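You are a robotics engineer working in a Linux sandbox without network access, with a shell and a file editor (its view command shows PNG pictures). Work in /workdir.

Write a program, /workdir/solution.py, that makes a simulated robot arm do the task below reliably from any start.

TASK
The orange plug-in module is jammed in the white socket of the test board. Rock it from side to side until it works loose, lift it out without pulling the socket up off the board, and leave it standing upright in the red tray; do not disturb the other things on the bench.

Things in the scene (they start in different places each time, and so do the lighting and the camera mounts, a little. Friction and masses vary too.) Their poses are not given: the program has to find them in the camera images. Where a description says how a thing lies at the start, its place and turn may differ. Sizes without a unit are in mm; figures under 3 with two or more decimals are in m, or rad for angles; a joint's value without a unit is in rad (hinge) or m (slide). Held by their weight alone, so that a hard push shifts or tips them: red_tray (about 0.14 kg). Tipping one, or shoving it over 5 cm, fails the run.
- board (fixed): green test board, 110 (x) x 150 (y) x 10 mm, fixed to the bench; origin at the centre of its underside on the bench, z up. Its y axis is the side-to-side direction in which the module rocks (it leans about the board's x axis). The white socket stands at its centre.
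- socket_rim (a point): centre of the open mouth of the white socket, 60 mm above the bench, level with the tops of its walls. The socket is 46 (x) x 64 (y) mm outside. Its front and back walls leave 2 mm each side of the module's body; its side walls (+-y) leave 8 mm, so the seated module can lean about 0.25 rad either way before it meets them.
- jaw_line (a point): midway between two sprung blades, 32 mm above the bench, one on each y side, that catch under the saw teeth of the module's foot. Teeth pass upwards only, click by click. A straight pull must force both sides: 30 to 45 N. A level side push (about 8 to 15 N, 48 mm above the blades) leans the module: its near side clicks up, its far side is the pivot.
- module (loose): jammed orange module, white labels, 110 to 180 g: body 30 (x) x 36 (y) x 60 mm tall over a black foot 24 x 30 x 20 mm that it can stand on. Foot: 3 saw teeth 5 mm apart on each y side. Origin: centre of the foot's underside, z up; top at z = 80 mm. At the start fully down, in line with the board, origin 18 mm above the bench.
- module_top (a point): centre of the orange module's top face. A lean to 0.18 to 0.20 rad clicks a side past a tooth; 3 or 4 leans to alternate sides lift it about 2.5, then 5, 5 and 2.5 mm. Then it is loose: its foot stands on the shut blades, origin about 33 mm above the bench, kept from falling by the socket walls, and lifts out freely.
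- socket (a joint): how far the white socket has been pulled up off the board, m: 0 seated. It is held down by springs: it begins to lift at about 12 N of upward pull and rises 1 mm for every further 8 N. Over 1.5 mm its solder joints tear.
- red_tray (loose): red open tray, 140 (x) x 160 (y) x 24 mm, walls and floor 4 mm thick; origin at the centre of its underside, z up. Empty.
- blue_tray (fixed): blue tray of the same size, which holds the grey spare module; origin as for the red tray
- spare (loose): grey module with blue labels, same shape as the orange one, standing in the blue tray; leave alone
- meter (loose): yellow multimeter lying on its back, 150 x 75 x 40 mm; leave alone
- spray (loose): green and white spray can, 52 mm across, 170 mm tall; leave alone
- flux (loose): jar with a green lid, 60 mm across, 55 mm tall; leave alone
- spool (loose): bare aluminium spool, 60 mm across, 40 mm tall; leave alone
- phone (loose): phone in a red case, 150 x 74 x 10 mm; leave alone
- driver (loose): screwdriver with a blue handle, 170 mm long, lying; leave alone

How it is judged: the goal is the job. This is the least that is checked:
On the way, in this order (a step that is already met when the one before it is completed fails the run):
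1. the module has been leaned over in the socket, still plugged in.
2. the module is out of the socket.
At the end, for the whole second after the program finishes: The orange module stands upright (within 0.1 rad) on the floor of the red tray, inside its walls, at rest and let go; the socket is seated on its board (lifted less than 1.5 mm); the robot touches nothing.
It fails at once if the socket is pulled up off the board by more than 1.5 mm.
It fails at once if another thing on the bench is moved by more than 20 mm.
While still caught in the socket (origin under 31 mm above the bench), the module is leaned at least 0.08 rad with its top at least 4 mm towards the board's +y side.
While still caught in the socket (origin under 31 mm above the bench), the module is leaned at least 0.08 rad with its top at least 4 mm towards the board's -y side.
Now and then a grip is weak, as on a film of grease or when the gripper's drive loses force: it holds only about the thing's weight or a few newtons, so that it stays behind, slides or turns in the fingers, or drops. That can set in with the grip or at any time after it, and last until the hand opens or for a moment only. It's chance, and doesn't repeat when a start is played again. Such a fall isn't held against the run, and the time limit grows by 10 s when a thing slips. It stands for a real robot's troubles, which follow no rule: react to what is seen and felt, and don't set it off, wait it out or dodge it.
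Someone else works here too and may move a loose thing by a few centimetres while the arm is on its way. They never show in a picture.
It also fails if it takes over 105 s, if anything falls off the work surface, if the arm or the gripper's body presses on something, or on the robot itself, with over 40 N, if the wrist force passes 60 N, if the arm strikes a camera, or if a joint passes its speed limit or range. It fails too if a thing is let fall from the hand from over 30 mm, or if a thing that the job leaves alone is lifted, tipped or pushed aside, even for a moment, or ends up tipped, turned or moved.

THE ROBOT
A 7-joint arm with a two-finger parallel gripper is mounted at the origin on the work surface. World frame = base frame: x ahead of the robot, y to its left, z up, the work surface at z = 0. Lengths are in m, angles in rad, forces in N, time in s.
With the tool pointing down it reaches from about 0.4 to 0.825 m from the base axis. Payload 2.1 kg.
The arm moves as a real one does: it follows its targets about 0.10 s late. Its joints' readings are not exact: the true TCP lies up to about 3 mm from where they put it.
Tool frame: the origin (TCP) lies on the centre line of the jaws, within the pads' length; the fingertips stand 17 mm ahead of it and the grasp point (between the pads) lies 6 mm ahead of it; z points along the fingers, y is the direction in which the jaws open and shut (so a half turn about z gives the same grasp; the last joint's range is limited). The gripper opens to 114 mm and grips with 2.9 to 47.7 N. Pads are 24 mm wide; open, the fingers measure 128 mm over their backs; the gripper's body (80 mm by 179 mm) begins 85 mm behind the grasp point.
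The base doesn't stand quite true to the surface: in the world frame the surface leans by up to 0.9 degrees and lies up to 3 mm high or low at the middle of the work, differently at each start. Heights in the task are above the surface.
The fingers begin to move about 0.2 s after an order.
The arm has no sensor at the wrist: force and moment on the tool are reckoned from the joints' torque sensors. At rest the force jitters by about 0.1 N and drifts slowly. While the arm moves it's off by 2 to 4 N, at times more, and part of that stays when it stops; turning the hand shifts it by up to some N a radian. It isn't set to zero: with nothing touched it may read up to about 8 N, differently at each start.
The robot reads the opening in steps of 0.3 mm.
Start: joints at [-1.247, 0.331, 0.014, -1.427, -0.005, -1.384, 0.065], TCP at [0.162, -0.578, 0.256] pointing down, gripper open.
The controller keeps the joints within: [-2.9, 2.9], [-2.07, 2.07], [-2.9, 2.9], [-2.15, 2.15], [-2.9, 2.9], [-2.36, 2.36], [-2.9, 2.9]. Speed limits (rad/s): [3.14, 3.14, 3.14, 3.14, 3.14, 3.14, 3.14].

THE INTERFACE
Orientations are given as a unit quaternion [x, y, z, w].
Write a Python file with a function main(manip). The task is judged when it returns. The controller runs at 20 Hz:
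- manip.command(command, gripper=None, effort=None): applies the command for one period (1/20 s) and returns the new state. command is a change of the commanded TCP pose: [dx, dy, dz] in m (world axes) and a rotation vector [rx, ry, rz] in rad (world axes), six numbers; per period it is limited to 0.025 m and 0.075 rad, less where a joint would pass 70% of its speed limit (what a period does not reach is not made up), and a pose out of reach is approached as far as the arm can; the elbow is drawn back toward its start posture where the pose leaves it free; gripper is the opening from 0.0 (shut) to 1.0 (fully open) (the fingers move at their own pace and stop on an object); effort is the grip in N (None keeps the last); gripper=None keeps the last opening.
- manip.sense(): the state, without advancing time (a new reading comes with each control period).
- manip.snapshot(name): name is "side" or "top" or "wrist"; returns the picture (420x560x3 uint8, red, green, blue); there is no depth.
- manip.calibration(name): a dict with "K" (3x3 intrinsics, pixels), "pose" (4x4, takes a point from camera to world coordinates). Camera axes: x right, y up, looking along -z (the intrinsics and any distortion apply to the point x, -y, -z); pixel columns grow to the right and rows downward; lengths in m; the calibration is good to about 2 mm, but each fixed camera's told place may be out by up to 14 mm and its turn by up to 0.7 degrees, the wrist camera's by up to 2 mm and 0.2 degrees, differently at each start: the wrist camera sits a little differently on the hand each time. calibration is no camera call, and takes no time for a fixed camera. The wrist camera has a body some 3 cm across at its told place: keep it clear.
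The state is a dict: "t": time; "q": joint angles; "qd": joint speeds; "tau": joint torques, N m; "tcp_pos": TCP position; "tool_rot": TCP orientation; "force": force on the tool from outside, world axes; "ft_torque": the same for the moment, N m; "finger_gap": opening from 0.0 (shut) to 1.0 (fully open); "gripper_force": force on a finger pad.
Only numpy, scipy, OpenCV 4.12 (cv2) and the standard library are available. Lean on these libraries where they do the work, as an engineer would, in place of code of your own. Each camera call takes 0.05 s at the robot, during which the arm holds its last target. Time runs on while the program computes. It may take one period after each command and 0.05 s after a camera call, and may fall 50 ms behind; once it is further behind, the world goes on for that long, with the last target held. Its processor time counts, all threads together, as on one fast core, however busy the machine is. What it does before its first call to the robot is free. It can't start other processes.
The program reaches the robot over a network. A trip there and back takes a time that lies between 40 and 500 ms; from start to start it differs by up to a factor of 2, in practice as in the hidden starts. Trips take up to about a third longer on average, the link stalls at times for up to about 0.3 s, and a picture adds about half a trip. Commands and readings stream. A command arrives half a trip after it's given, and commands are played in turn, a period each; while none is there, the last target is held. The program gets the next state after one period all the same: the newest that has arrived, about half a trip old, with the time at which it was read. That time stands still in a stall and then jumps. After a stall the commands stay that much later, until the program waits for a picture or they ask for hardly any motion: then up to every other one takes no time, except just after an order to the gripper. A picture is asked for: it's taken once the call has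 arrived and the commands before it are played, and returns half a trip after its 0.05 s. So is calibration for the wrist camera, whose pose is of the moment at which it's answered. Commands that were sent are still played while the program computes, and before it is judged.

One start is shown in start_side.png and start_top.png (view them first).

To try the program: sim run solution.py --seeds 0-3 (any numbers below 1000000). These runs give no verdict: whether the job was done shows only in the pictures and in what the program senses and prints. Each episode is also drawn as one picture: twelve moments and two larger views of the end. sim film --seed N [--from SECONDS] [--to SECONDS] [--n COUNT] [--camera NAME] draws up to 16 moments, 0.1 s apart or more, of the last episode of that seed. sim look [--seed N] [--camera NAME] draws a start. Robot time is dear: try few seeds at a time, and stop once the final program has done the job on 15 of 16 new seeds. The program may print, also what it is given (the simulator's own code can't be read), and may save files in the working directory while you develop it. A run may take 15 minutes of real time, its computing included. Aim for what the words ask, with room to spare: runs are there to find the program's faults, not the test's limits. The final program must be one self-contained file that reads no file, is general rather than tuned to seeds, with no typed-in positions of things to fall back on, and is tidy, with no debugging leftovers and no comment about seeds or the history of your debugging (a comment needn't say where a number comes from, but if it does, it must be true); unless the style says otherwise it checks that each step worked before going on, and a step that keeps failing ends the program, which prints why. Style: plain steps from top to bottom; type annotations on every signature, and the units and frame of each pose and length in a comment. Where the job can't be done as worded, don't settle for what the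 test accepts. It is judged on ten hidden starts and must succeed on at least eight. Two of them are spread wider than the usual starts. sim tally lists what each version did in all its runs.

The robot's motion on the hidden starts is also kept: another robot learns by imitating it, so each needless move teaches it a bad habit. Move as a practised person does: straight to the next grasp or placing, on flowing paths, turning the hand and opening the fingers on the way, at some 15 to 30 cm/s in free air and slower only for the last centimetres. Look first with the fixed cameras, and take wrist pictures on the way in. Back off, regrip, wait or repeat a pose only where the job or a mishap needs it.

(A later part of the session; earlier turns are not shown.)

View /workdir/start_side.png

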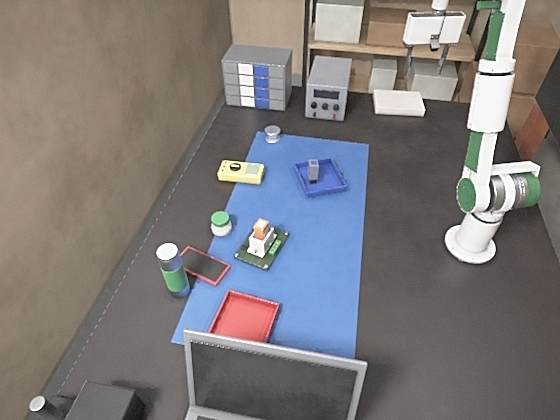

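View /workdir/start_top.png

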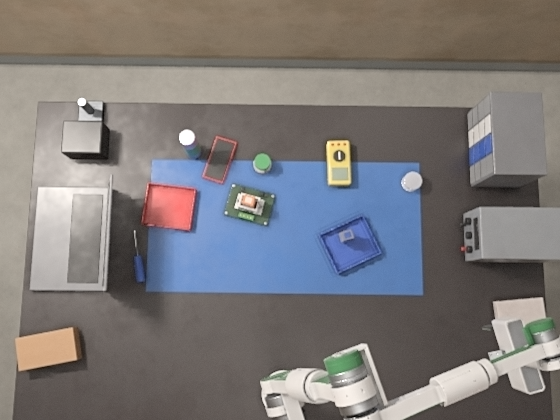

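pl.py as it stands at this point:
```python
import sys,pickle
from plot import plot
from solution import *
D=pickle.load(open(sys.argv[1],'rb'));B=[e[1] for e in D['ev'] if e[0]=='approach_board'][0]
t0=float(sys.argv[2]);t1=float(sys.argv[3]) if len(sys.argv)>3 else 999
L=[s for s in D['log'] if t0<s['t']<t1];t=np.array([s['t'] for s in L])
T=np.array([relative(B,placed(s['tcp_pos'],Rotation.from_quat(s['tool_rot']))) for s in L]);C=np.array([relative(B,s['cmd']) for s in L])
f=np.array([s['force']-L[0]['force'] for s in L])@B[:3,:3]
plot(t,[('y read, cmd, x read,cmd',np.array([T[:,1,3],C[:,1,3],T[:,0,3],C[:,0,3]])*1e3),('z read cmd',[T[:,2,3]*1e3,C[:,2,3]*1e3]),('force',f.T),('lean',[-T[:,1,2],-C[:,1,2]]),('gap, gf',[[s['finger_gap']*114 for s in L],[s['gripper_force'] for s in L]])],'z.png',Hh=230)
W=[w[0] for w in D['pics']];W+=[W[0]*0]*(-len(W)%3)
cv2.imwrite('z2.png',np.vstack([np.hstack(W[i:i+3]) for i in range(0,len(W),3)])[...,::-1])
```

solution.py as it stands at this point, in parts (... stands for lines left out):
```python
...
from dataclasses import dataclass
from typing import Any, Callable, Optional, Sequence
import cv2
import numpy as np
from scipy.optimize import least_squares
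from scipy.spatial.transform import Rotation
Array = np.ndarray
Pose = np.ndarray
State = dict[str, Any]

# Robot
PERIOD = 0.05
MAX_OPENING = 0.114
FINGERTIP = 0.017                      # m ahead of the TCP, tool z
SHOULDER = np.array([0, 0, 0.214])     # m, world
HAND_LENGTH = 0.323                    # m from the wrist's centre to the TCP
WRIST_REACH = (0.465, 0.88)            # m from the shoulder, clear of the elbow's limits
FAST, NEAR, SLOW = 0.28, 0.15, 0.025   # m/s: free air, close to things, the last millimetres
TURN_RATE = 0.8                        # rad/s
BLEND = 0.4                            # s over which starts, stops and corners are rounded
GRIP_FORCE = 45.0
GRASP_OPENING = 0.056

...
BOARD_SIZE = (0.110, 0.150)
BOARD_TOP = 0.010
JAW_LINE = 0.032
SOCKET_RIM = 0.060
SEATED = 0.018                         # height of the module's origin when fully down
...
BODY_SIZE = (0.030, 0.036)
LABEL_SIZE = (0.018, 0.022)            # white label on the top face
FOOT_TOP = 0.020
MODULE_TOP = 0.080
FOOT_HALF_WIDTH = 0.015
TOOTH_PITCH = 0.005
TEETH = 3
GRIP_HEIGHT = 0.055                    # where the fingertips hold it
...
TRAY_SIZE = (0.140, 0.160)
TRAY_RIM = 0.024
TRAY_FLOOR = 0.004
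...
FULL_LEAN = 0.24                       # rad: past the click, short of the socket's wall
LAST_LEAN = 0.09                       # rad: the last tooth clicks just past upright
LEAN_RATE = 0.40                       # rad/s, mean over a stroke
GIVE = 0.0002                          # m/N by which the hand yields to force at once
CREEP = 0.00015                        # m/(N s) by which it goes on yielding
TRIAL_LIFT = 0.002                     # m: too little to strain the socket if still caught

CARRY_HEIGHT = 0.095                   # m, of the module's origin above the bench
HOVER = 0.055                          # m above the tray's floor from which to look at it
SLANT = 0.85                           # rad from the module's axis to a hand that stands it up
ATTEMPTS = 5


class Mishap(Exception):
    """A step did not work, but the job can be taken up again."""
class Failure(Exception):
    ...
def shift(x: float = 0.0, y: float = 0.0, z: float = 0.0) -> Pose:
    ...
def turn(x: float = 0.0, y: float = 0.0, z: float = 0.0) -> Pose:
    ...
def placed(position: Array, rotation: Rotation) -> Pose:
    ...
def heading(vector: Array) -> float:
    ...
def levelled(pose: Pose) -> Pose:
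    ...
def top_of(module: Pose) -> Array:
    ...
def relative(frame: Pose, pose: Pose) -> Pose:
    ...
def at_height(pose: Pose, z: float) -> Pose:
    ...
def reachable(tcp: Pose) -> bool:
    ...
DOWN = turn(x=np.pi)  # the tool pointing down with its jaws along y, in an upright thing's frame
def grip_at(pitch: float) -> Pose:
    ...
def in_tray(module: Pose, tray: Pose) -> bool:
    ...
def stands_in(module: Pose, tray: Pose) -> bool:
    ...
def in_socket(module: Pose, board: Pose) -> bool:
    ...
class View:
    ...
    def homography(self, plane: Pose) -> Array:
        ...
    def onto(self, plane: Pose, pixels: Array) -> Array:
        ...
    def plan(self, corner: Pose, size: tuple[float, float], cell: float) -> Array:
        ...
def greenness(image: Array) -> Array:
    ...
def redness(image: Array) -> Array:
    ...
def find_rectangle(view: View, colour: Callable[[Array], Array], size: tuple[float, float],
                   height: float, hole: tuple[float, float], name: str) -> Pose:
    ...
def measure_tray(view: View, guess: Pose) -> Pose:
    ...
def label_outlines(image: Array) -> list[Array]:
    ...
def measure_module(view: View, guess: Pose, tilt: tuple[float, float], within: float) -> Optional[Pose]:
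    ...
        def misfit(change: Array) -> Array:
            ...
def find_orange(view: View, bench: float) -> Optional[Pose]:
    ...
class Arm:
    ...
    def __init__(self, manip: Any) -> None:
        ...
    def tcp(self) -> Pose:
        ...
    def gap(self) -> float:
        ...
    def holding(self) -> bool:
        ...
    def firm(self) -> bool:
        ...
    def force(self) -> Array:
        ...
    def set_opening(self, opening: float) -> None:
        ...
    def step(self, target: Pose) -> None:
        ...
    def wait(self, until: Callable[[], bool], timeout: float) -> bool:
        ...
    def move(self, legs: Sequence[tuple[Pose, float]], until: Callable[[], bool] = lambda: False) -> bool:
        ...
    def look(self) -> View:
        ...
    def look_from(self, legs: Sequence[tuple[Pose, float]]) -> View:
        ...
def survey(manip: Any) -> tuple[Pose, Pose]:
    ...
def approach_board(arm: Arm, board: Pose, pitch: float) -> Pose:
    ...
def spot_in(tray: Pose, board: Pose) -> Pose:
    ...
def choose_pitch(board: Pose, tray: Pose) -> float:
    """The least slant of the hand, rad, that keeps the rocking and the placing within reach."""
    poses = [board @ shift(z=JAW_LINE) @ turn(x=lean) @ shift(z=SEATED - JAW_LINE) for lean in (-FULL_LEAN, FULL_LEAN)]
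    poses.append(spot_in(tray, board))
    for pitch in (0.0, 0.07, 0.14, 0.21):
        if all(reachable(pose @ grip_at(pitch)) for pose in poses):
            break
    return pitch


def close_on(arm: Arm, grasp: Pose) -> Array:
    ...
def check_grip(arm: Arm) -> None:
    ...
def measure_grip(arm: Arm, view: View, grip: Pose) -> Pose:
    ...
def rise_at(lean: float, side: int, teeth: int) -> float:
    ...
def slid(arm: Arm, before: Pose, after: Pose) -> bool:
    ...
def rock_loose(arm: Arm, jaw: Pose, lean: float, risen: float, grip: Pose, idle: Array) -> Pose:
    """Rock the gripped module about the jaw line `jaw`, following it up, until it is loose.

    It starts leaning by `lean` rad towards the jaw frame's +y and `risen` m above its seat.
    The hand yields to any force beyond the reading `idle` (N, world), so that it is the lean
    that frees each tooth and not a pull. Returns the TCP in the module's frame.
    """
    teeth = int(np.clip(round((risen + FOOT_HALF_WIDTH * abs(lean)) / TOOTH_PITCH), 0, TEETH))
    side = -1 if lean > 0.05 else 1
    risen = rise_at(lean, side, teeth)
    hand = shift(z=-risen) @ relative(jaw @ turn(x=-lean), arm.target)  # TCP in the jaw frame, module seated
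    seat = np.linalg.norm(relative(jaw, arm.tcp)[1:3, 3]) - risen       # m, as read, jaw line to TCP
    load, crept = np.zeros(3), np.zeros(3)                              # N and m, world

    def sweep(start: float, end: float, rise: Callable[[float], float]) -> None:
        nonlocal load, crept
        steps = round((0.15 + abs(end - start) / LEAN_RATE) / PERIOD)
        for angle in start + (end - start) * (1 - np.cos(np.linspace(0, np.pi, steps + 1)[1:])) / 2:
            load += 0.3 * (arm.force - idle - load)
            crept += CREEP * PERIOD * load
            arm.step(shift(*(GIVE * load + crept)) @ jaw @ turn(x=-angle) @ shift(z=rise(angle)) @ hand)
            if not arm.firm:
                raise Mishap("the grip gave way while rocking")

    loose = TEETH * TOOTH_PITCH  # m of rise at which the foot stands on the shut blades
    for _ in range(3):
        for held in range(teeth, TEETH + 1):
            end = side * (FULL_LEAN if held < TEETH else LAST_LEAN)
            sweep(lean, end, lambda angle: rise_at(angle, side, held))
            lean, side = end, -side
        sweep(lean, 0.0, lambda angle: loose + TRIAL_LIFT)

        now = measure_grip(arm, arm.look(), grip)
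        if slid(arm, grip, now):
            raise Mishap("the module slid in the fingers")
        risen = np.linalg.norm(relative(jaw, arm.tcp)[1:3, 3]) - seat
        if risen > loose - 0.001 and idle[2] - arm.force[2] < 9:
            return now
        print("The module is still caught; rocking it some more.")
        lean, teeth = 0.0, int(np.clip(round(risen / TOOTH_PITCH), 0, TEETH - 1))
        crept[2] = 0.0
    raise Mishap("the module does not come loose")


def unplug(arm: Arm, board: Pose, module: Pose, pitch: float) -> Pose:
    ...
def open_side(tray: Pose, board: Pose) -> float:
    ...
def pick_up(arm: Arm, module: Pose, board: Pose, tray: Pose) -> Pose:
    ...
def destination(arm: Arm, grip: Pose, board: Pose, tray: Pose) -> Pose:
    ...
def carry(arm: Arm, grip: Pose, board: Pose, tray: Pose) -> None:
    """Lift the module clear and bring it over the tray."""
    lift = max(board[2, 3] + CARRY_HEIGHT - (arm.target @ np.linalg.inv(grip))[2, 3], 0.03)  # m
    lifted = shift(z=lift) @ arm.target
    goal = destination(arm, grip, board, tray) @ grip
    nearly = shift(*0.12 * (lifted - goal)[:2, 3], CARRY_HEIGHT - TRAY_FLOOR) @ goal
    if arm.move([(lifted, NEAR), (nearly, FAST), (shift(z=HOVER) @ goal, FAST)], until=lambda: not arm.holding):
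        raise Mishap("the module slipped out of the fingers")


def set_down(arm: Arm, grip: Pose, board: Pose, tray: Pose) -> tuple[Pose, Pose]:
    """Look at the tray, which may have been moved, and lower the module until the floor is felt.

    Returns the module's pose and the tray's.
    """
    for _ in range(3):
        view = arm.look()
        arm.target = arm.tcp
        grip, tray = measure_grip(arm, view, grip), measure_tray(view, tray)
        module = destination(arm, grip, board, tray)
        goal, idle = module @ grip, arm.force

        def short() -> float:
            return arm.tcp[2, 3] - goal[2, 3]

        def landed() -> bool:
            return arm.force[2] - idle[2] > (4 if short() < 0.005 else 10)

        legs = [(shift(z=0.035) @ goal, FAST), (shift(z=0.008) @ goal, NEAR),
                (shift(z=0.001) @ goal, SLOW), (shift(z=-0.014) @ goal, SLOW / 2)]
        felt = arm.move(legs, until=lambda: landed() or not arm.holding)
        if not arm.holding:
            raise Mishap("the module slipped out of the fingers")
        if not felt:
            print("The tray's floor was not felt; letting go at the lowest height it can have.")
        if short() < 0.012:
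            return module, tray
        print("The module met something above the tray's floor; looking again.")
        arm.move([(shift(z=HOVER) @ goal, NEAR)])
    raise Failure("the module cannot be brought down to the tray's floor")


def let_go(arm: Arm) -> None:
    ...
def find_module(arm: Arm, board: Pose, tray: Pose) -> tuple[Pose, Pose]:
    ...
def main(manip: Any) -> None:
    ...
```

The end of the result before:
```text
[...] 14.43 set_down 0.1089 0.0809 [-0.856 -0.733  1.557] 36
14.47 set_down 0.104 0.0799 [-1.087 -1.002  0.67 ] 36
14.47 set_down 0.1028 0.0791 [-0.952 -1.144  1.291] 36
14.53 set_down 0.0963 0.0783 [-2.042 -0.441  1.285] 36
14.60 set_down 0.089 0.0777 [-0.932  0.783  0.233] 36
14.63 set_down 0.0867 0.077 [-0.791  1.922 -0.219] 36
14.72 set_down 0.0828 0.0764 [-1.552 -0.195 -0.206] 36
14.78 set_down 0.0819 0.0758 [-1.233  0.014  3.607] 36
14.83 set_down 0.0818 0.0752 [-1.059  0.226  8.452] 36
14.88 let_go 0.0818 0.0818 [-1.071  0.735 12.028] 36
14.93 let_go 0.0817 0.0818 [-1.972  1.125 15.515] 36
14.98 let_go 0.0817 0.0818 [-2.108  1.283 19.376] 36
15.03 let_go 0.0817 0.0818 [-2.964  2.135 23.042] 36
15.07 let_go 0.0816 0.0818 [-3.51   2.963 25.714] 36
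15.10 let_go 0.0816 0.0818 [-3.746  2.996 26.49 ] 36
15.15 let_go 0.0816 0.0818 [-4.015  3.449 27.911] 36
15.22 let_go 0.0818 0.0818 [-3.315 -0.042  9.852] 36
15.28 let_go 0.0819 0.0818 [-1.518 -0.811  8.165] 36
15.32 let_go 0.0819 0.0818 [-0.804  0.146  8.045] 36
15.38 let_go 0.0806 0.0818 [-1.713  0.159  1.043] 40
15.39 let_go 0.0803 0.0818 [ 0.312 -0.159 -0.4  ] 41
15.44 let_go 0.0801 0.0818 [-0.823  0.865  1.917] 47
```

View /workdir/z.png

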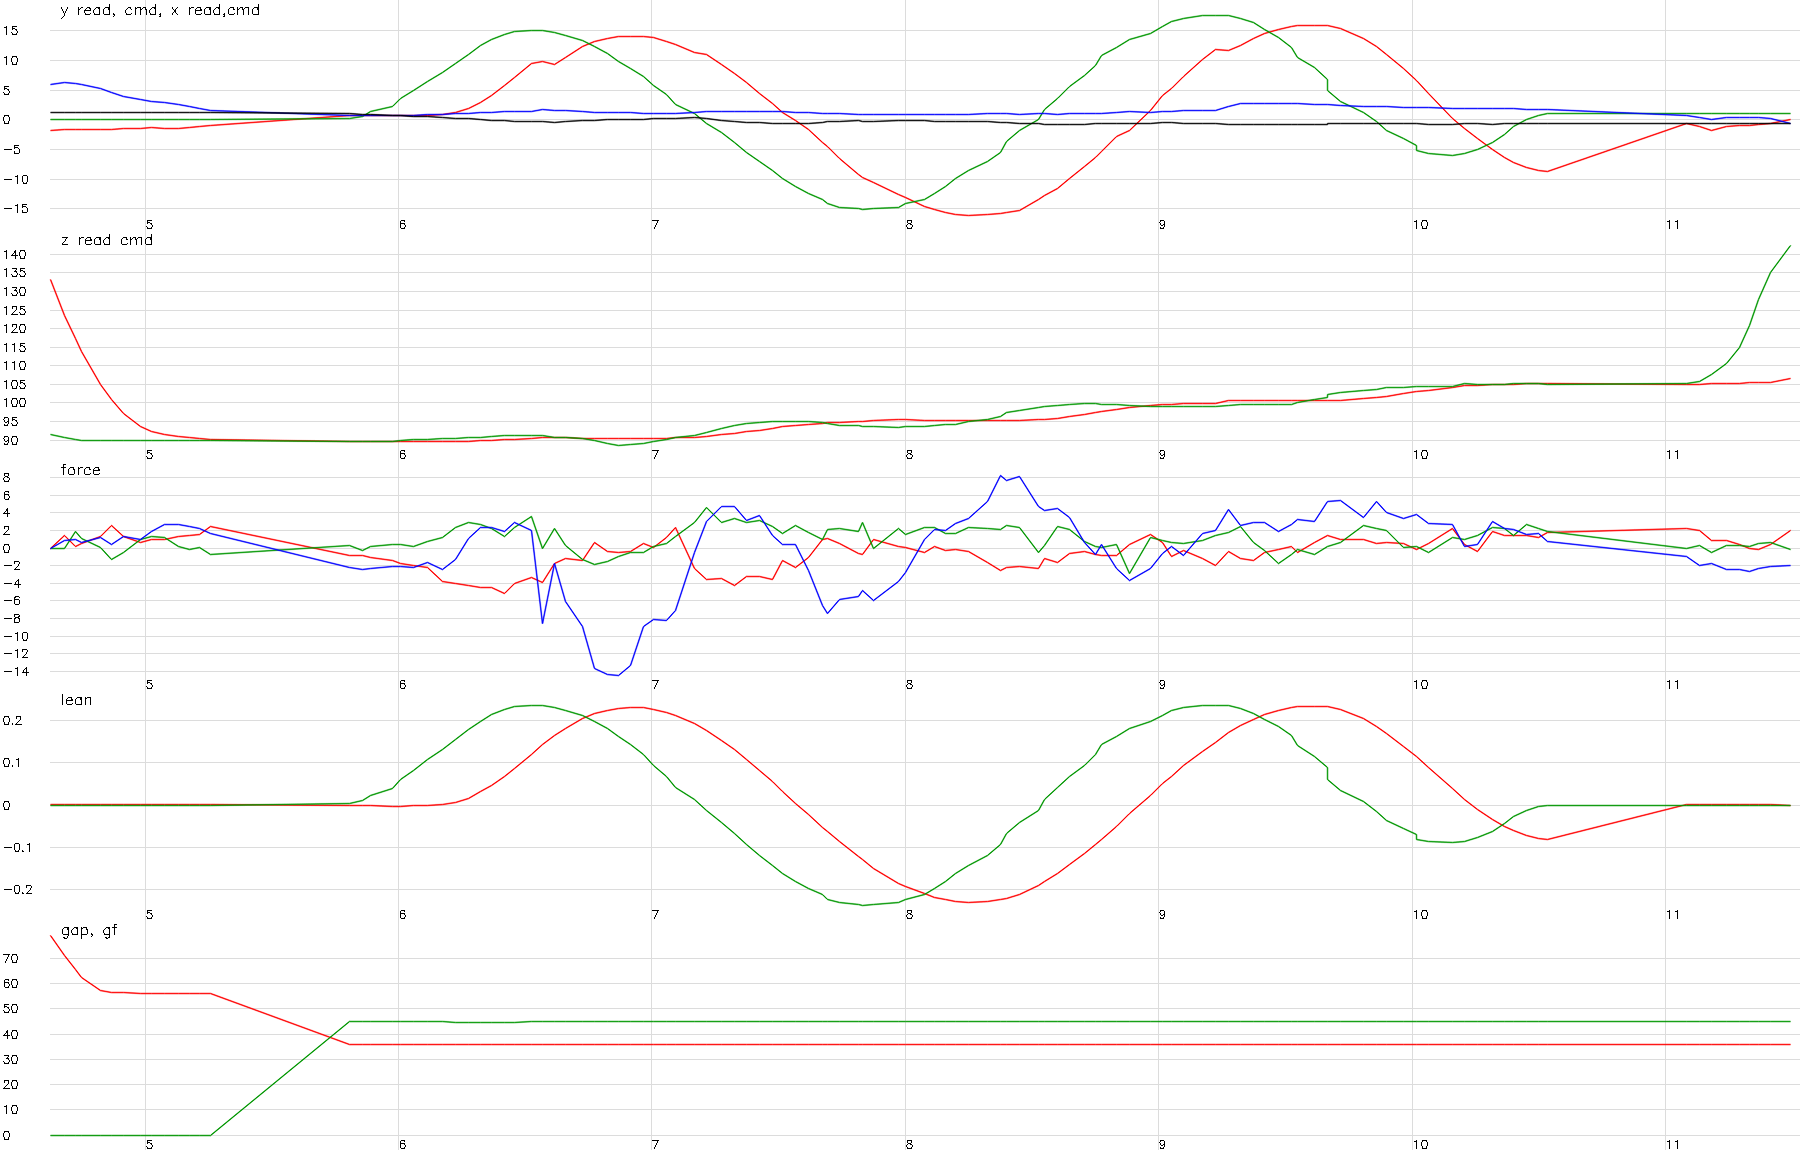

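```bash
cd /workdir; cat > ed.py <<'E'
s=open('solution.py').read()
def cut(a,b,new):
    global s
    i=s.index(a);j=s.index(b,i);s=s[:i]+new+s[j:]
def rep(a,b):
    global s
    assert s.count(a)==1,a
    s=s.replace(a,b)
def save(): open('solution.py','w').write(s)
E
python3 - <<'E'
from ed import *
cut("GIVE = ","\nCARRY_HEIGHT",'''PRESS = 4.0                            # N with which the hand rests on the module meanwhile
GIVE = 0.00013                         # m/N by which the hand yields at once, 0.5 m from the base
CREEP = 1.2                            # 1/s: how fast it goes on yielding, as a share of that
TRIAL_LIFT = 0.003                     # m: too little to harm the socket if still caught
''')
rep("(0.465, 0.88) ","(0.48, 0.88)  ")
rep("(0.0, 0.07, 0.14, 0.21)","np.arange(0, 0.3, 0.04)")
rep("    return pitch\n","    return float(pitch)\n")
rep('''    load, crept = np.zeros(3), np.zeros(3)                              # N and m, world
''','''    give = GIVE * (np.hypot(*jaw[:2, 3]) / 0.5) ** 2                    # the arm is stiffer near its base
    load, crept = np.zeros(3), np.zeros(3)                              # N, world: excess force and its sum
''')
rep('''            load += 0.3 * (arm.force - idle - load)
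            crept += CREEP * PERIOD * load
            arm.step(shift(*(GIVE * load + crept))''','''            load += 0.3 * (arm.force - idle - [0, 0, PRESS] - load)
            crept += CREEP * PERIOD * load
            arm.step(shift(*give * (load + crept))''')
rep("risen > loose - 0.001 and","risen > loose - 0.002 and")
rep('''(shift(z=0.008) @ goal, NEAR),
                (shift(z=0.001) @ goal, SLOW), (shift(z=-0.014) @ goal, SLOW / 2)]''','''(shift(z=0.010) @ goal, NEAR),
                (shift(z=0.004) @ goal, SLOW), (shift(z=-0.012) @ goal, SLOW / 3)]''')
rep("(4 if short() < 0.005 else 10)","(4 if short() < 0.006 else 10)")
save()
E
cat solution.py harness.py > dev.py; sim run dev.py --seeds 44;python3 pl.py d/r_435_25.pkl 4.6 11.5; cp z.png z3.png
cat dev.py - > dev2.py <<'E'
FULL_LEAN=0.12
_cp=choose_pitch
def choose_pitch(b,t): return 0.12
def HOOK(arm):
    global FULL_LEAN
    if len(LOG['pics'])>=3: FULL_LEAN=.24
E
sim run dev2.py --seeds 44;python3 pl.py d/r_435_25.pkl 4.6 16
```

View /workdir/z3.png

View /workdir/z.png

```text
seed 44: ran (18.37 s, 0.05 s of it while the program computed)
  peaks (forces smoothed over 0.04 s; joint_speed as a share of its limit): {'wrist_N': 13.49, 'joint_speed': 0.42}
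  printed:
    0.1 choose_pitch 0.12 
    3.8 approach_board [426.6  20.    2.5] [0.    0.    0.476] 
    5.3 close_on [-1.854 -1.198  3.603] 
    5.8 measure_grip [ 5.2 -0.4 75.7] [3.142 0.12  0.   ] 
    11.0 measure_grip [ 4.7 -0.3 74.7] [3.142 0.12  0.   ] 
    11.0 rock_loose [ 4.7 -0.3 74.7] [3.142 0.12  0.   ] 
       F min [ -8.   -2.5 -10.2] max [-0.5  5.   9.2] end [ 1.6 -0.2 -3. ] rise 15.1 q4 -2.10
    13.7 measure_grip [ 4.4 -0.2 75.2] [3.142 0.12  0.   ] 
    13.7 measure_tray [ 449.6 -326.9    1.6] [ 0.     0.    -0.071] 
    15.1 set_down [ 451.4 -301.6    5.6] [ 0.     0.    -0.071] | [ 449.6 -326.9    1.6] [ 0.     0.    -0.071] landed [ 451.4 -301.9    7.2] [-0.     0.001 -0.071]
    16.9 measure_tray [ 444.7 -327.2    1.5] [ 0.     0.    -0.047] 
    Done: the module stands in the red tray.
    d/r_435_25.pkl
seed 44 drawn, picture: /workdir/pics/film_10_44.png
1 run
seed 44: ran (22.41 s)
  peaks (forces smoothed over 0.04 s; joint_speed as a share of its limit): {'wrist_N': 29.1, 'joint_speed': 0.48}
  printed:
    3.8 approach_board [426.6  20.    2.5] [0.    0.    0.476] 
    5.3 close_on [-1.854 -1.198  3.603] 
    5.8 measure_grip [ 5.2 -0.4 75.7] [3.142 0.12  0.   ] 
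    9.2 measure_grip [ 4.7 -0.4 75.4] [3.142 0.12  0.   ] 
    The module is still caught; rocking it some more.
    12.5 measure_grip [ 4.8 -0.4 75.3] [3.142 0.12  0.   ] 
    The module is still caught; rocking it some more.
    15.3 measure_grip [ 4.4 -0.4 74.8] [3.142 0.12  0.   ] 
    15.3 rock_loose [ 4.4 -0.4 74.8] [3.142 0.12  0.   ] 
       F min [ -6.2  -2.7 -32.6] max [ 2.7  6.8 -0.9] end [ 0.1 -1.8 -4. ] rise 15.8 q4 -2.06
    17.8 measure_grip [ 4.  -0.2 75.1] [3.142 0.12  0.   ] 
    17.8 measure_tray [ 447.4 -326.9   -0.2] [ 0.     0.    -0.044] 
    18.9 set_down [ 448.5 -301.5    3.8] [ 0.     0.    -0.044] | [ 447.4 -326.9   -0.2] [ 0.     0.    -0.044] landed [ 448.5 -301.9    7.5] [-0.     0.001 -0.044]
    21.0 measure_tray [ 443.8 -327.7   -0.2] [ 0.     0.    -0.044] 
    Done: the module stands in the red tray.
    d/r_435_25.pkl
seed 44 drawn, picture: /workdir/pics/film_11_44.png
1 run
```

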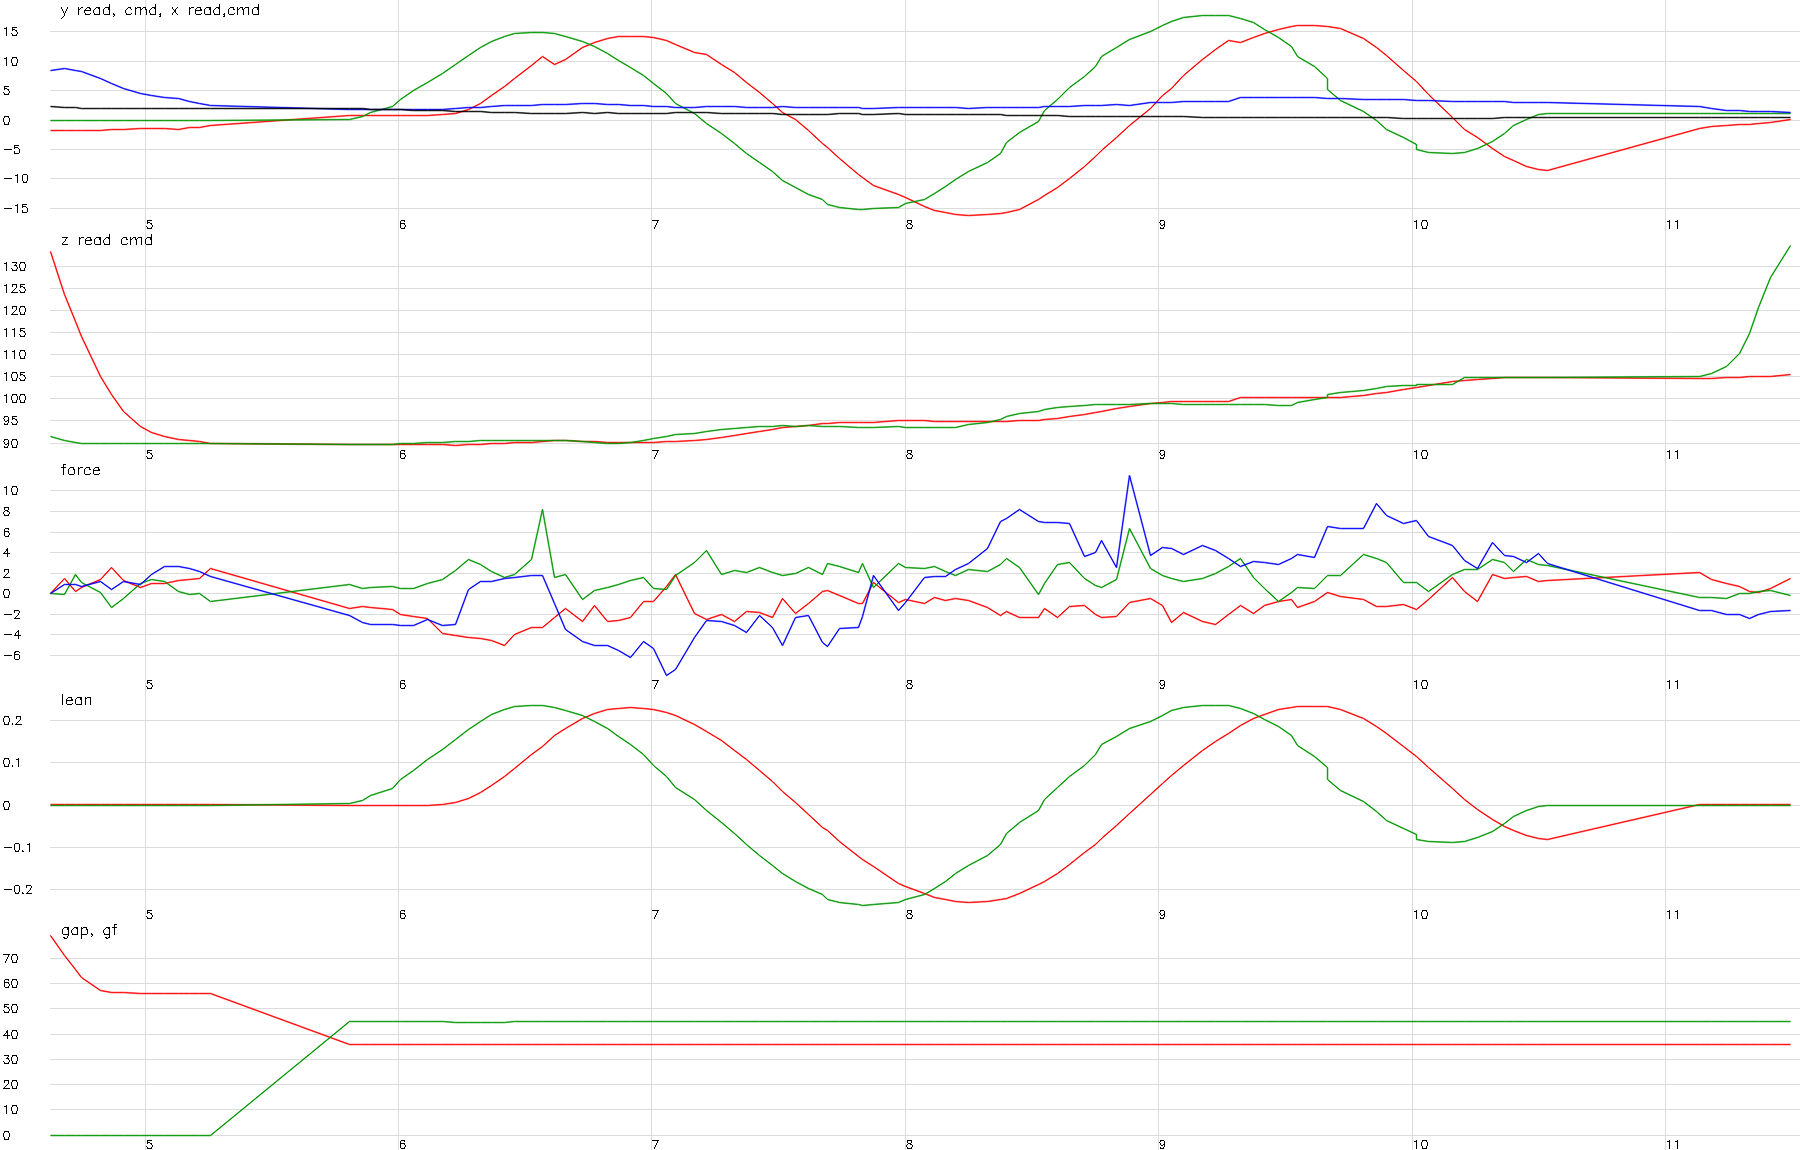

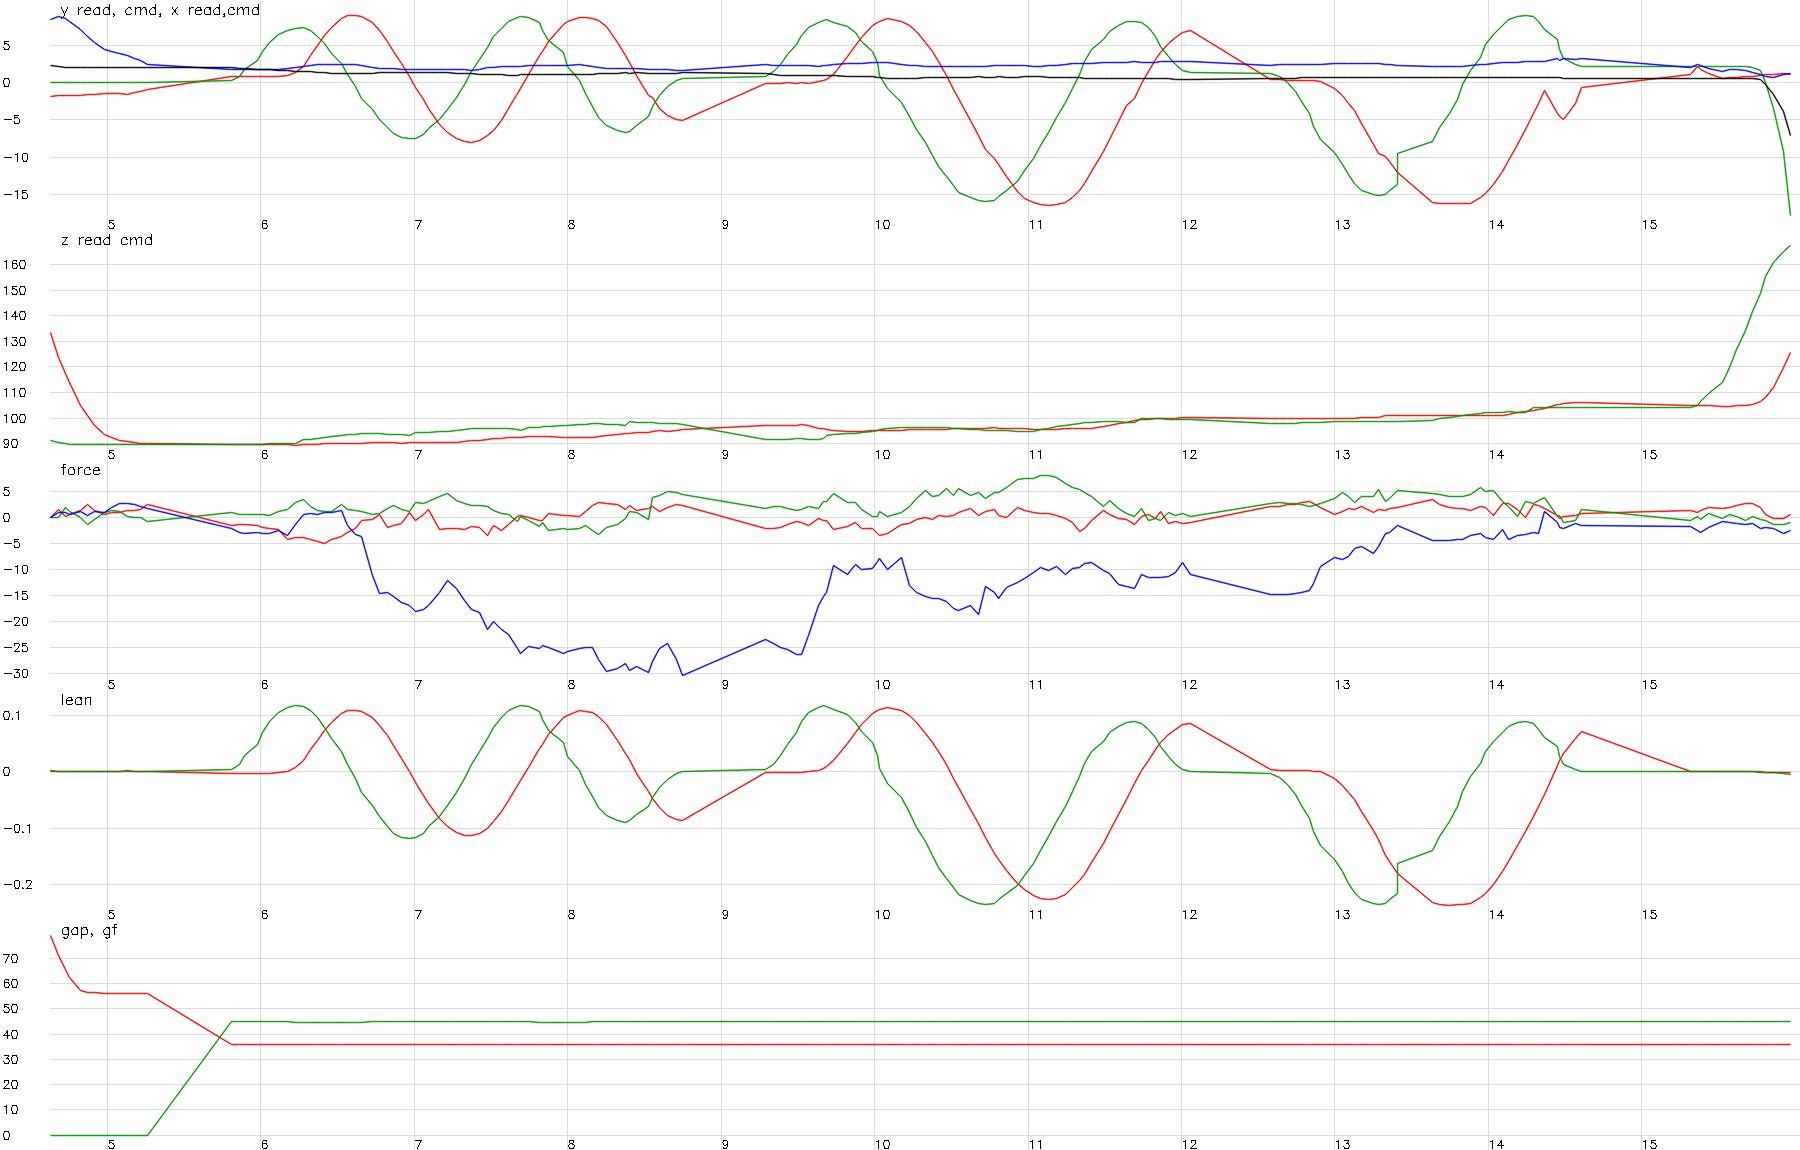

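```bash
cd /workdir; python3 - <<'E'
from ed import *
cut("TRIAL_LIFT = ","\nCARRY_HEIGHT",'''PULL_LIMIT = 10.0                      # N of pull at which the hand stops following upwards
TRIAL_LIFT = 0.002                     # m: too little to harm the socket if still caught
''')
cut("    risen = rise_at(lean, side, teeth)","        now = measure_grip",'''    risen = height = rise_at(lean, side, teeth)                         # m: as read and as commanded
    hand = shift(z=-risen) @ relative(jaw @ turn(x=-lean), arm.target)  # TCP in the jaw frame, module seated
    seat = np.linalg.norm(relative(jaw, arm.tcp)[1:3, 3]) - risen       # m from the jaw line to the TCP
    give = GIVE * (np.hypot(*jaw[:2, 3]) / 0.5) ** 2                    # the arm is stiffer near its base
    load, crept = np.zeros(3), np.zeros(3)                              # N, world: excess force and its sum

    def rise_read() -> float:
        return np.linalg.norm(relative(jaw, arm.tcp)[1:3, 3]) - seat

    def sweep(start: float, end: float, rise: Callable[[float], float]) -> None:
        nonlocal height, load, crept
        steps = round((0.15 + abs(end - start) / LEAN_RATE) / PERIOD)
        angles = start + (end - start) * (1 - np.cos(np.linspace(0, np.pi, steps + 1))) / 2
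        for last, angle in zip(angles, angles[1:]):
            load += 0.3 * (arm.force - idle - [0, 0, PRESS] - load)
            crept += CREEP * PERIOD * load
            yielded = give * (load + crept)  # m, world
            height += rise(angle) - rise(last)
            if idle[2] - arm.force[2] > PULL_LIMIT:
                height = min(height, rise_read() - yielded[2] - 0.001)
            arm.step(shift(*yielded) @ jaw @ turn(x=-angle) @ shift(z=height) @ hand)
            if not arm.firm:
                raise Mishap("the grip gave way while rocking")

    loose = TEETH * TOOTH_PITCH  # m of rise at which the foot stands on the shut blades
    for _ in range(3):
        for held in range(teeth, TEETH + 1):
            end = side * (FULL_LEAN if held < TEETH else LAST_LEAN)
            sweep(lean, end, lambda angle: rise_at(angle, side, held))
            lean, side = end, -side
        sweep(lean, 0.0, lambda angle: -TRIAL_LIFT * abs(angle) / LAST_LEAN)

''')
cut("        risen = np.linalg.norm(relative(jaw, arm.tcp)[1:3, 3]) - seat\n        if","    raise Mishap(\"the module does not come",'''        if rise_read() > loose - 0.002 and idle[2] - arm.force[2] < PULL_LIMIT:
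            return now
        print("The module is still caught; rocking it some more.")
        lean, teeth = 0.0, int(np.clip(rise_read() / TOOTH_PITCH + 0.3, 0, TEETH - 1))
        height -= TRIAL_LIFT
''')
save()
E
cat solution.py harness.py > dev.py
cat dev.py - > dev2.py <<'E'
FULL_LEAN=0.12
def choose_pitch(b,t): return 0.12
def HOOK(arm):
    global FULL_LEAN
    if len(LOG['pics'])>=3: FULL_LEAN=.24
E
sim run dev2.py --seeds 44;python3 pl.py d/r_435_25.pkl 4.6 16; sim run dev.py --seeds 10-15
```

View /workdir/z.png

```text
seed 44: ran (24.19 s, 0.23 s of it while the program computed)
  peaks (forces smoothed over 0.04 s; joint_speed as a share of its limit): {'wrist_N': 18.22, 'joint_speed': 0.53}
  printed:
    3.8 approach_board [426.6  20.    2.5] [0.    0.    0.476] 
    5.3 close_on [-1.854 -1.198  3.603] 
    5.8 measure_grip [ 5.2 -0.4 75.7] [3.142 0.12  0.   ] 
    9.2 measure_grip [ 4.7 -0.4 74.9] [3.142 0.12  0.   ] 
    The module is still caught; rocking it some more.
    14.1 measure_grip [ 5.7 -0.3 76.3] [3.142 0.12  0.   ] 
    The module is still caught; rocking it some more.
    16.7 measure_grip [ 5.4 -0.3 75.8] [3.142 0.12  0.   ] 
    16.7 rock_loose [ 5.4 -0.3 75.8] [3.142 0.12  0.   ] 
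       F min [ -7.9  -2.5 -16.6] max [ 3.1  6.  10. ] end [-0.1 -2.3 -3.2] rise 15.1 q4 -2.08
    19.2 measure_grip [ 4.2 -0.2 75.3] [3.142 0.12  0.   ] 
    19.2 measure_tray [ 447.2 -327.2   -0.4] [ 0.     0.    -0.044] 
    20.4 set_down [ 448.3 -301.8    3.6] [ 0.     0.    -0.044] | [ 447.2 -327.2   -0.4] [ 0.     0.    -0.044] landed [ 448.4 -302.2    7.2] [-0.     0.001 -0.044]
    22.7 measure_tray [ 444.8 -327.4    1.2] [ 0.     0.    -0.044] 
    Done: the module stands in the red tray.
    d/r_435_25.pkl
seed 44 drawn, picture: /workdir/pics/film_12_44.png
1 run
seed 10: ran (19.13 s, 0.19 s of it while the program computed)
  peaks (forces smoothed over 0.04 s; joint_speed as a share of its limit): {'wrist_N': 12.54, 'joint_speed': 0.29}
  printed:
    0.1 choose_pitch 0.0 
    4.4 approach_board [639.5  76.1  -4. ] [ 0.     0.    -0.354] 
    6.0 close_on [1.221 1.403 2.235] 
    6.6 measure_grip [ 0.8 -0.4 64.8] [3.142 0.    0.   ] 
    11.8 measure_grip [ 1.  -0.3 65.3] [3.142 0.    0.   ] 
    11.8 rock_loose [ 1.  -0.3 65.3] [3.142 0.    0.   ] 
       F min [-5.  -1.2 -5.2] max [ 3.2  7.4 11.7] end [ 1.  -0.9 -2.8] rise 16.7 q4 -1.63
    14.3 measure_grip [ 0.1 -0.2 63.1] [3.142 0.    0.   ] 
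    14.3 measure_tray [550.2 400.4   4.9] [ 0.     0.    -0.092] 
    15.9 set_down [546.5 360.6   8.9] [ 0.     0.    -0.092] | [550.2 400.4   4.9] [ 0.     0.    -0.092] landed [546.7 361.5  10.2] [ 0.001 -0.    -0.09 ]
    17.7 measure_tray [548.4 402.3   3.3] [ 0.     0.    -0.092] 
    Done: the module stands in the red tray.
    d/r_635_89.pkl
seed 11: ran (18.1 s, 0.06 s of it while the program computed)
  peaks (forces smoothed over 0.04 s; joint_speed as a share of its limit): {'wrist_N': 11.16, 'joint_speed': 0.3}
  printed:
    0.1 choose_pitch 0.0 
    3.4 approach_board [ 511.5 -107.9   -5.7] [ 0.     0.    -0.457] 
    4.9 close_on [ 1.72   1.563 -0.196] 
    5.4 measure_grip [ 0.2  1.9 66.9] [3.142 0.    0.   ] 
    10.5 measure_grip [ 0.5  2.  67.6] [3.142 0.    0.   ] 
    10.5 rock_loose [ 0.5  2.  67.6] [3.142 0.    0.   ] 
       F min [-5.4 -1.  -5.4] max [ 1.   8.2 10.5] end [-1.3  0.2 -3.4] rise 15.8 q4 -1.88
    13.5 measure_grip [ 0.3  1.6 66.9] [3.142 0.    0.   ] 
    13.5 measure_tray [401.6 391.6  -4.7] [ 0.     0.    -0.003] 
    14.9 set_down [401.4 353.3  -0.7] [ 0.     0.    -0.003] | [401.6 391.6  -4.7] [ 0.     0.    -0.003] landed [401.3 352.6  -0.4] [-0.001  0.002 -0.005]
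    16.7 measure_tray [398.9 393.2  -3.3] [0.    0.    0.004] 
    Done: the module stands in the red tray.
    d/r_495_-109.pkl
seed 12: ran (17.2 s, 0.05 s of it while the program computed)
  peaks (forces smoothed over 0.04 s; joint_speed as a share of its limit): {'wrist_N': 13.23, 'joint_speed': 0.4}
  printed:
    0.1 choose_pitch 0.16 
    4.2 approach_board [417.9 162.6   1.5] [ 0.    0.   -0.31] 
    5.7 close_on [ 2.954  1.276 -0.19 ] 
    6.0 measure_grip [ 6.   0.8 73.4] [3.142 0.16  0.   ] 
    11.2 measure_grip [ 5.9  0.8 73.4] [3.142 0.16  0.   ] 
    11.2 rock_loose [ 5.9  0.8 73.4] [3.142 0.16  0.   ] 
       F min [-5.1 -4.2 -5. ] max [0.1 2.6 9. ] end [-1.7 -2.6 -2.7] rise 16.3 q4 -2.02
    13.2 measure_grip [ 1.2  0.4 66.8] [3.142 0.16  0.   ] 
    13.2 measure_tray [621.1 223.   -0.2] [0.    0.    0.035] 
    14.2 set_down [621.3 218.4   3.8] [0.    0.    0.035] | [621.1 223.   -0.2] [0.    0.    0.035] landed [621.3 217.8  11.7] [-0.     0.002  0.033]
    15.8 measure_tray [619.6 222.9  -0.2] [0.    0.    0.035] 
    Done: the module stands in the red tray.
    d/r_420_175.pkl
seed 13: ran (17.92 s)
  peaks (forces smoothed over 0.04 s; joint_speed as a share of its limit): {'wrist_N': 17.69, 'joint_speed': 0.29}; upsets: ['red_tray was moved 32 mm at 4.8 s']
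  printed:
    0.1 choose_pitch 0.0 
    3.8 approach_board [534.1 -17.2   3.5] [ 0.     0.    -0.236] 
    5.3 close_on [0.676 1.079 2.271] 
    5.7 measure_grip [ 0.4  2.2 70. ] [3.142 0.    0.   ] 
    10.9 measure_grip [ 0.2  2.1 69.6] [3.142 0.    0.   ] 
    10.9 rock_loose [ 0.2  2.1 69.6] [3.142 0.    0.   ] 
       F min [-2.9  0.5 -7.8] max [ 2.  10.  11.6] end [ 1.5  1.  -2.7] rise 15.0 q4 -1.84
    13.2 measure_grip [ 0.2  2.1 69.6] [3.142 0.    0.   ] 
    13.2 measure_tray [575. 260.   0.] [0.    0.    0.169] 
    14.4 set_down [577.  248.2   4. ] [0.    0.    0.169] | [575. 260.   0.] [0.    0.    0.169] landed [576.3 248.4   9.7] [0.    0.002 0.17 ]
    16.5 measure_tray [532.8 219.2   0.8] [0.  0.  0.2] 
    Done: the module stands in the red tray.
    d/r_560_5.pkl
seed 14: ran (17.47 s)
  peaks (forces smoothed over 0.04 s; joint_speed as a share of its limit): {'wrist_N': 11.0, 'joint_speed': 0.31}
  printed:
    0.1 choose_pitch 0.0 
    3.2 approach_board [ 542.9 -126.9    1.2] [0.    0.    0.367] 
    4.6 close_on [3.243 1.109 1.518] 
    4.9 measure_grip [ 0.  0. 72.] [3.142 0.    0.   ] 
    10.0 measure_grip [ 0.  0. 72.] [3.142 0.    0.   ] 
    10.0 rock_loose [ 0.  0. 72.] [3.142 0.    0.   ] 
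       F min [-7.7 -3.  -7.1] max [0.8 7.5 6.6] end [-0.3  0.6 -1.8] rise 14.9 q4 -1.91
    13.2 measure_grip [-0.7  1.3 67.2] [3.142 0.    0.   ] 
    13.2 measure_tray [405.1 417.1   0. ] [ 0.     0.    -0.251] 
    14.5 set_down [395.2 378.3   4. ] [ 0.     0.    -0.251] | [405.1 417.1   0. ] [ 0.     0.    -0.251] landed [395.5 378.    5.1] [-0.001  0.001 -0.249]
    16.1 measure_tray [402.6 417.2   2.1] [ 0.     0.    -0.259] 
    Done: the module stands in the red tray.
    d/r_540_-114.pkl
seed 15: ran (18.81 s)
  peaks (forces smoothed over 0.04 s; joint_speed as a share of its limit): {'wrist_N': 12.44, 'joint_speed': 0.32}
  printed:
    0.2 choose_pitch 0.0 
    3.9 approach_board [551.8 -67.4  -2.5] [ 0.     0.    -0.445] 
    5.3 close_on [-1.145 -0.854  2.363] 
    5.8 measure_grip [ 2.9 -0.5 71.4] [3.142 0.    0.   ] 
    11.3 measure_grip [ 2.9 -0.5 71.4] [3.142 0.    0.   ] 
    11.3 rock_loose [ 2.9 -0.5 71.4] [3.142 0.    0.   ] 
       F min [-7.8 -2.7 -5.4] max [-0.5  4.3 10.8] end [ 1.2 -3.1 -3.2] rise 16.4 q4 -1.82
    14.1 measure_grip [ 2.2 -0.5 70.7] [3.142 0.    0.   ] 
    14.1 measure_tray [503.3 320.7   0. ] [0.    0.    0.229] 
    15.4 set_down [508.8 297.2   4. ] [0.    0.    0.229] | [503.3 320.7   0. ] [0.    0.    0.229] landed [508.2 298.7   6.2] [0.001 0.    0.232]
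    17.4 measure_tray [498.9 322.2   0.4] [0.    0.    0.216] 
    Done: the module stands in the red tray.
    d/r_545_-60.pkl
seed 10 drawn, picture: /workdir/pics/film_18_10.png
seed 11 drawn, picture: /workdir/pics/film_18_11.png
seed 12 drawn, picture: /workdir/pics/film_18_12.png
seed 13 drawn, picture: /workdir/pics/film_18_13.png
seed 14 drawn, picture: /workdir/pics/film_18_14.png
seed 15 drawn, picture: /workdir/pics/film_18_15.png
6 run
```

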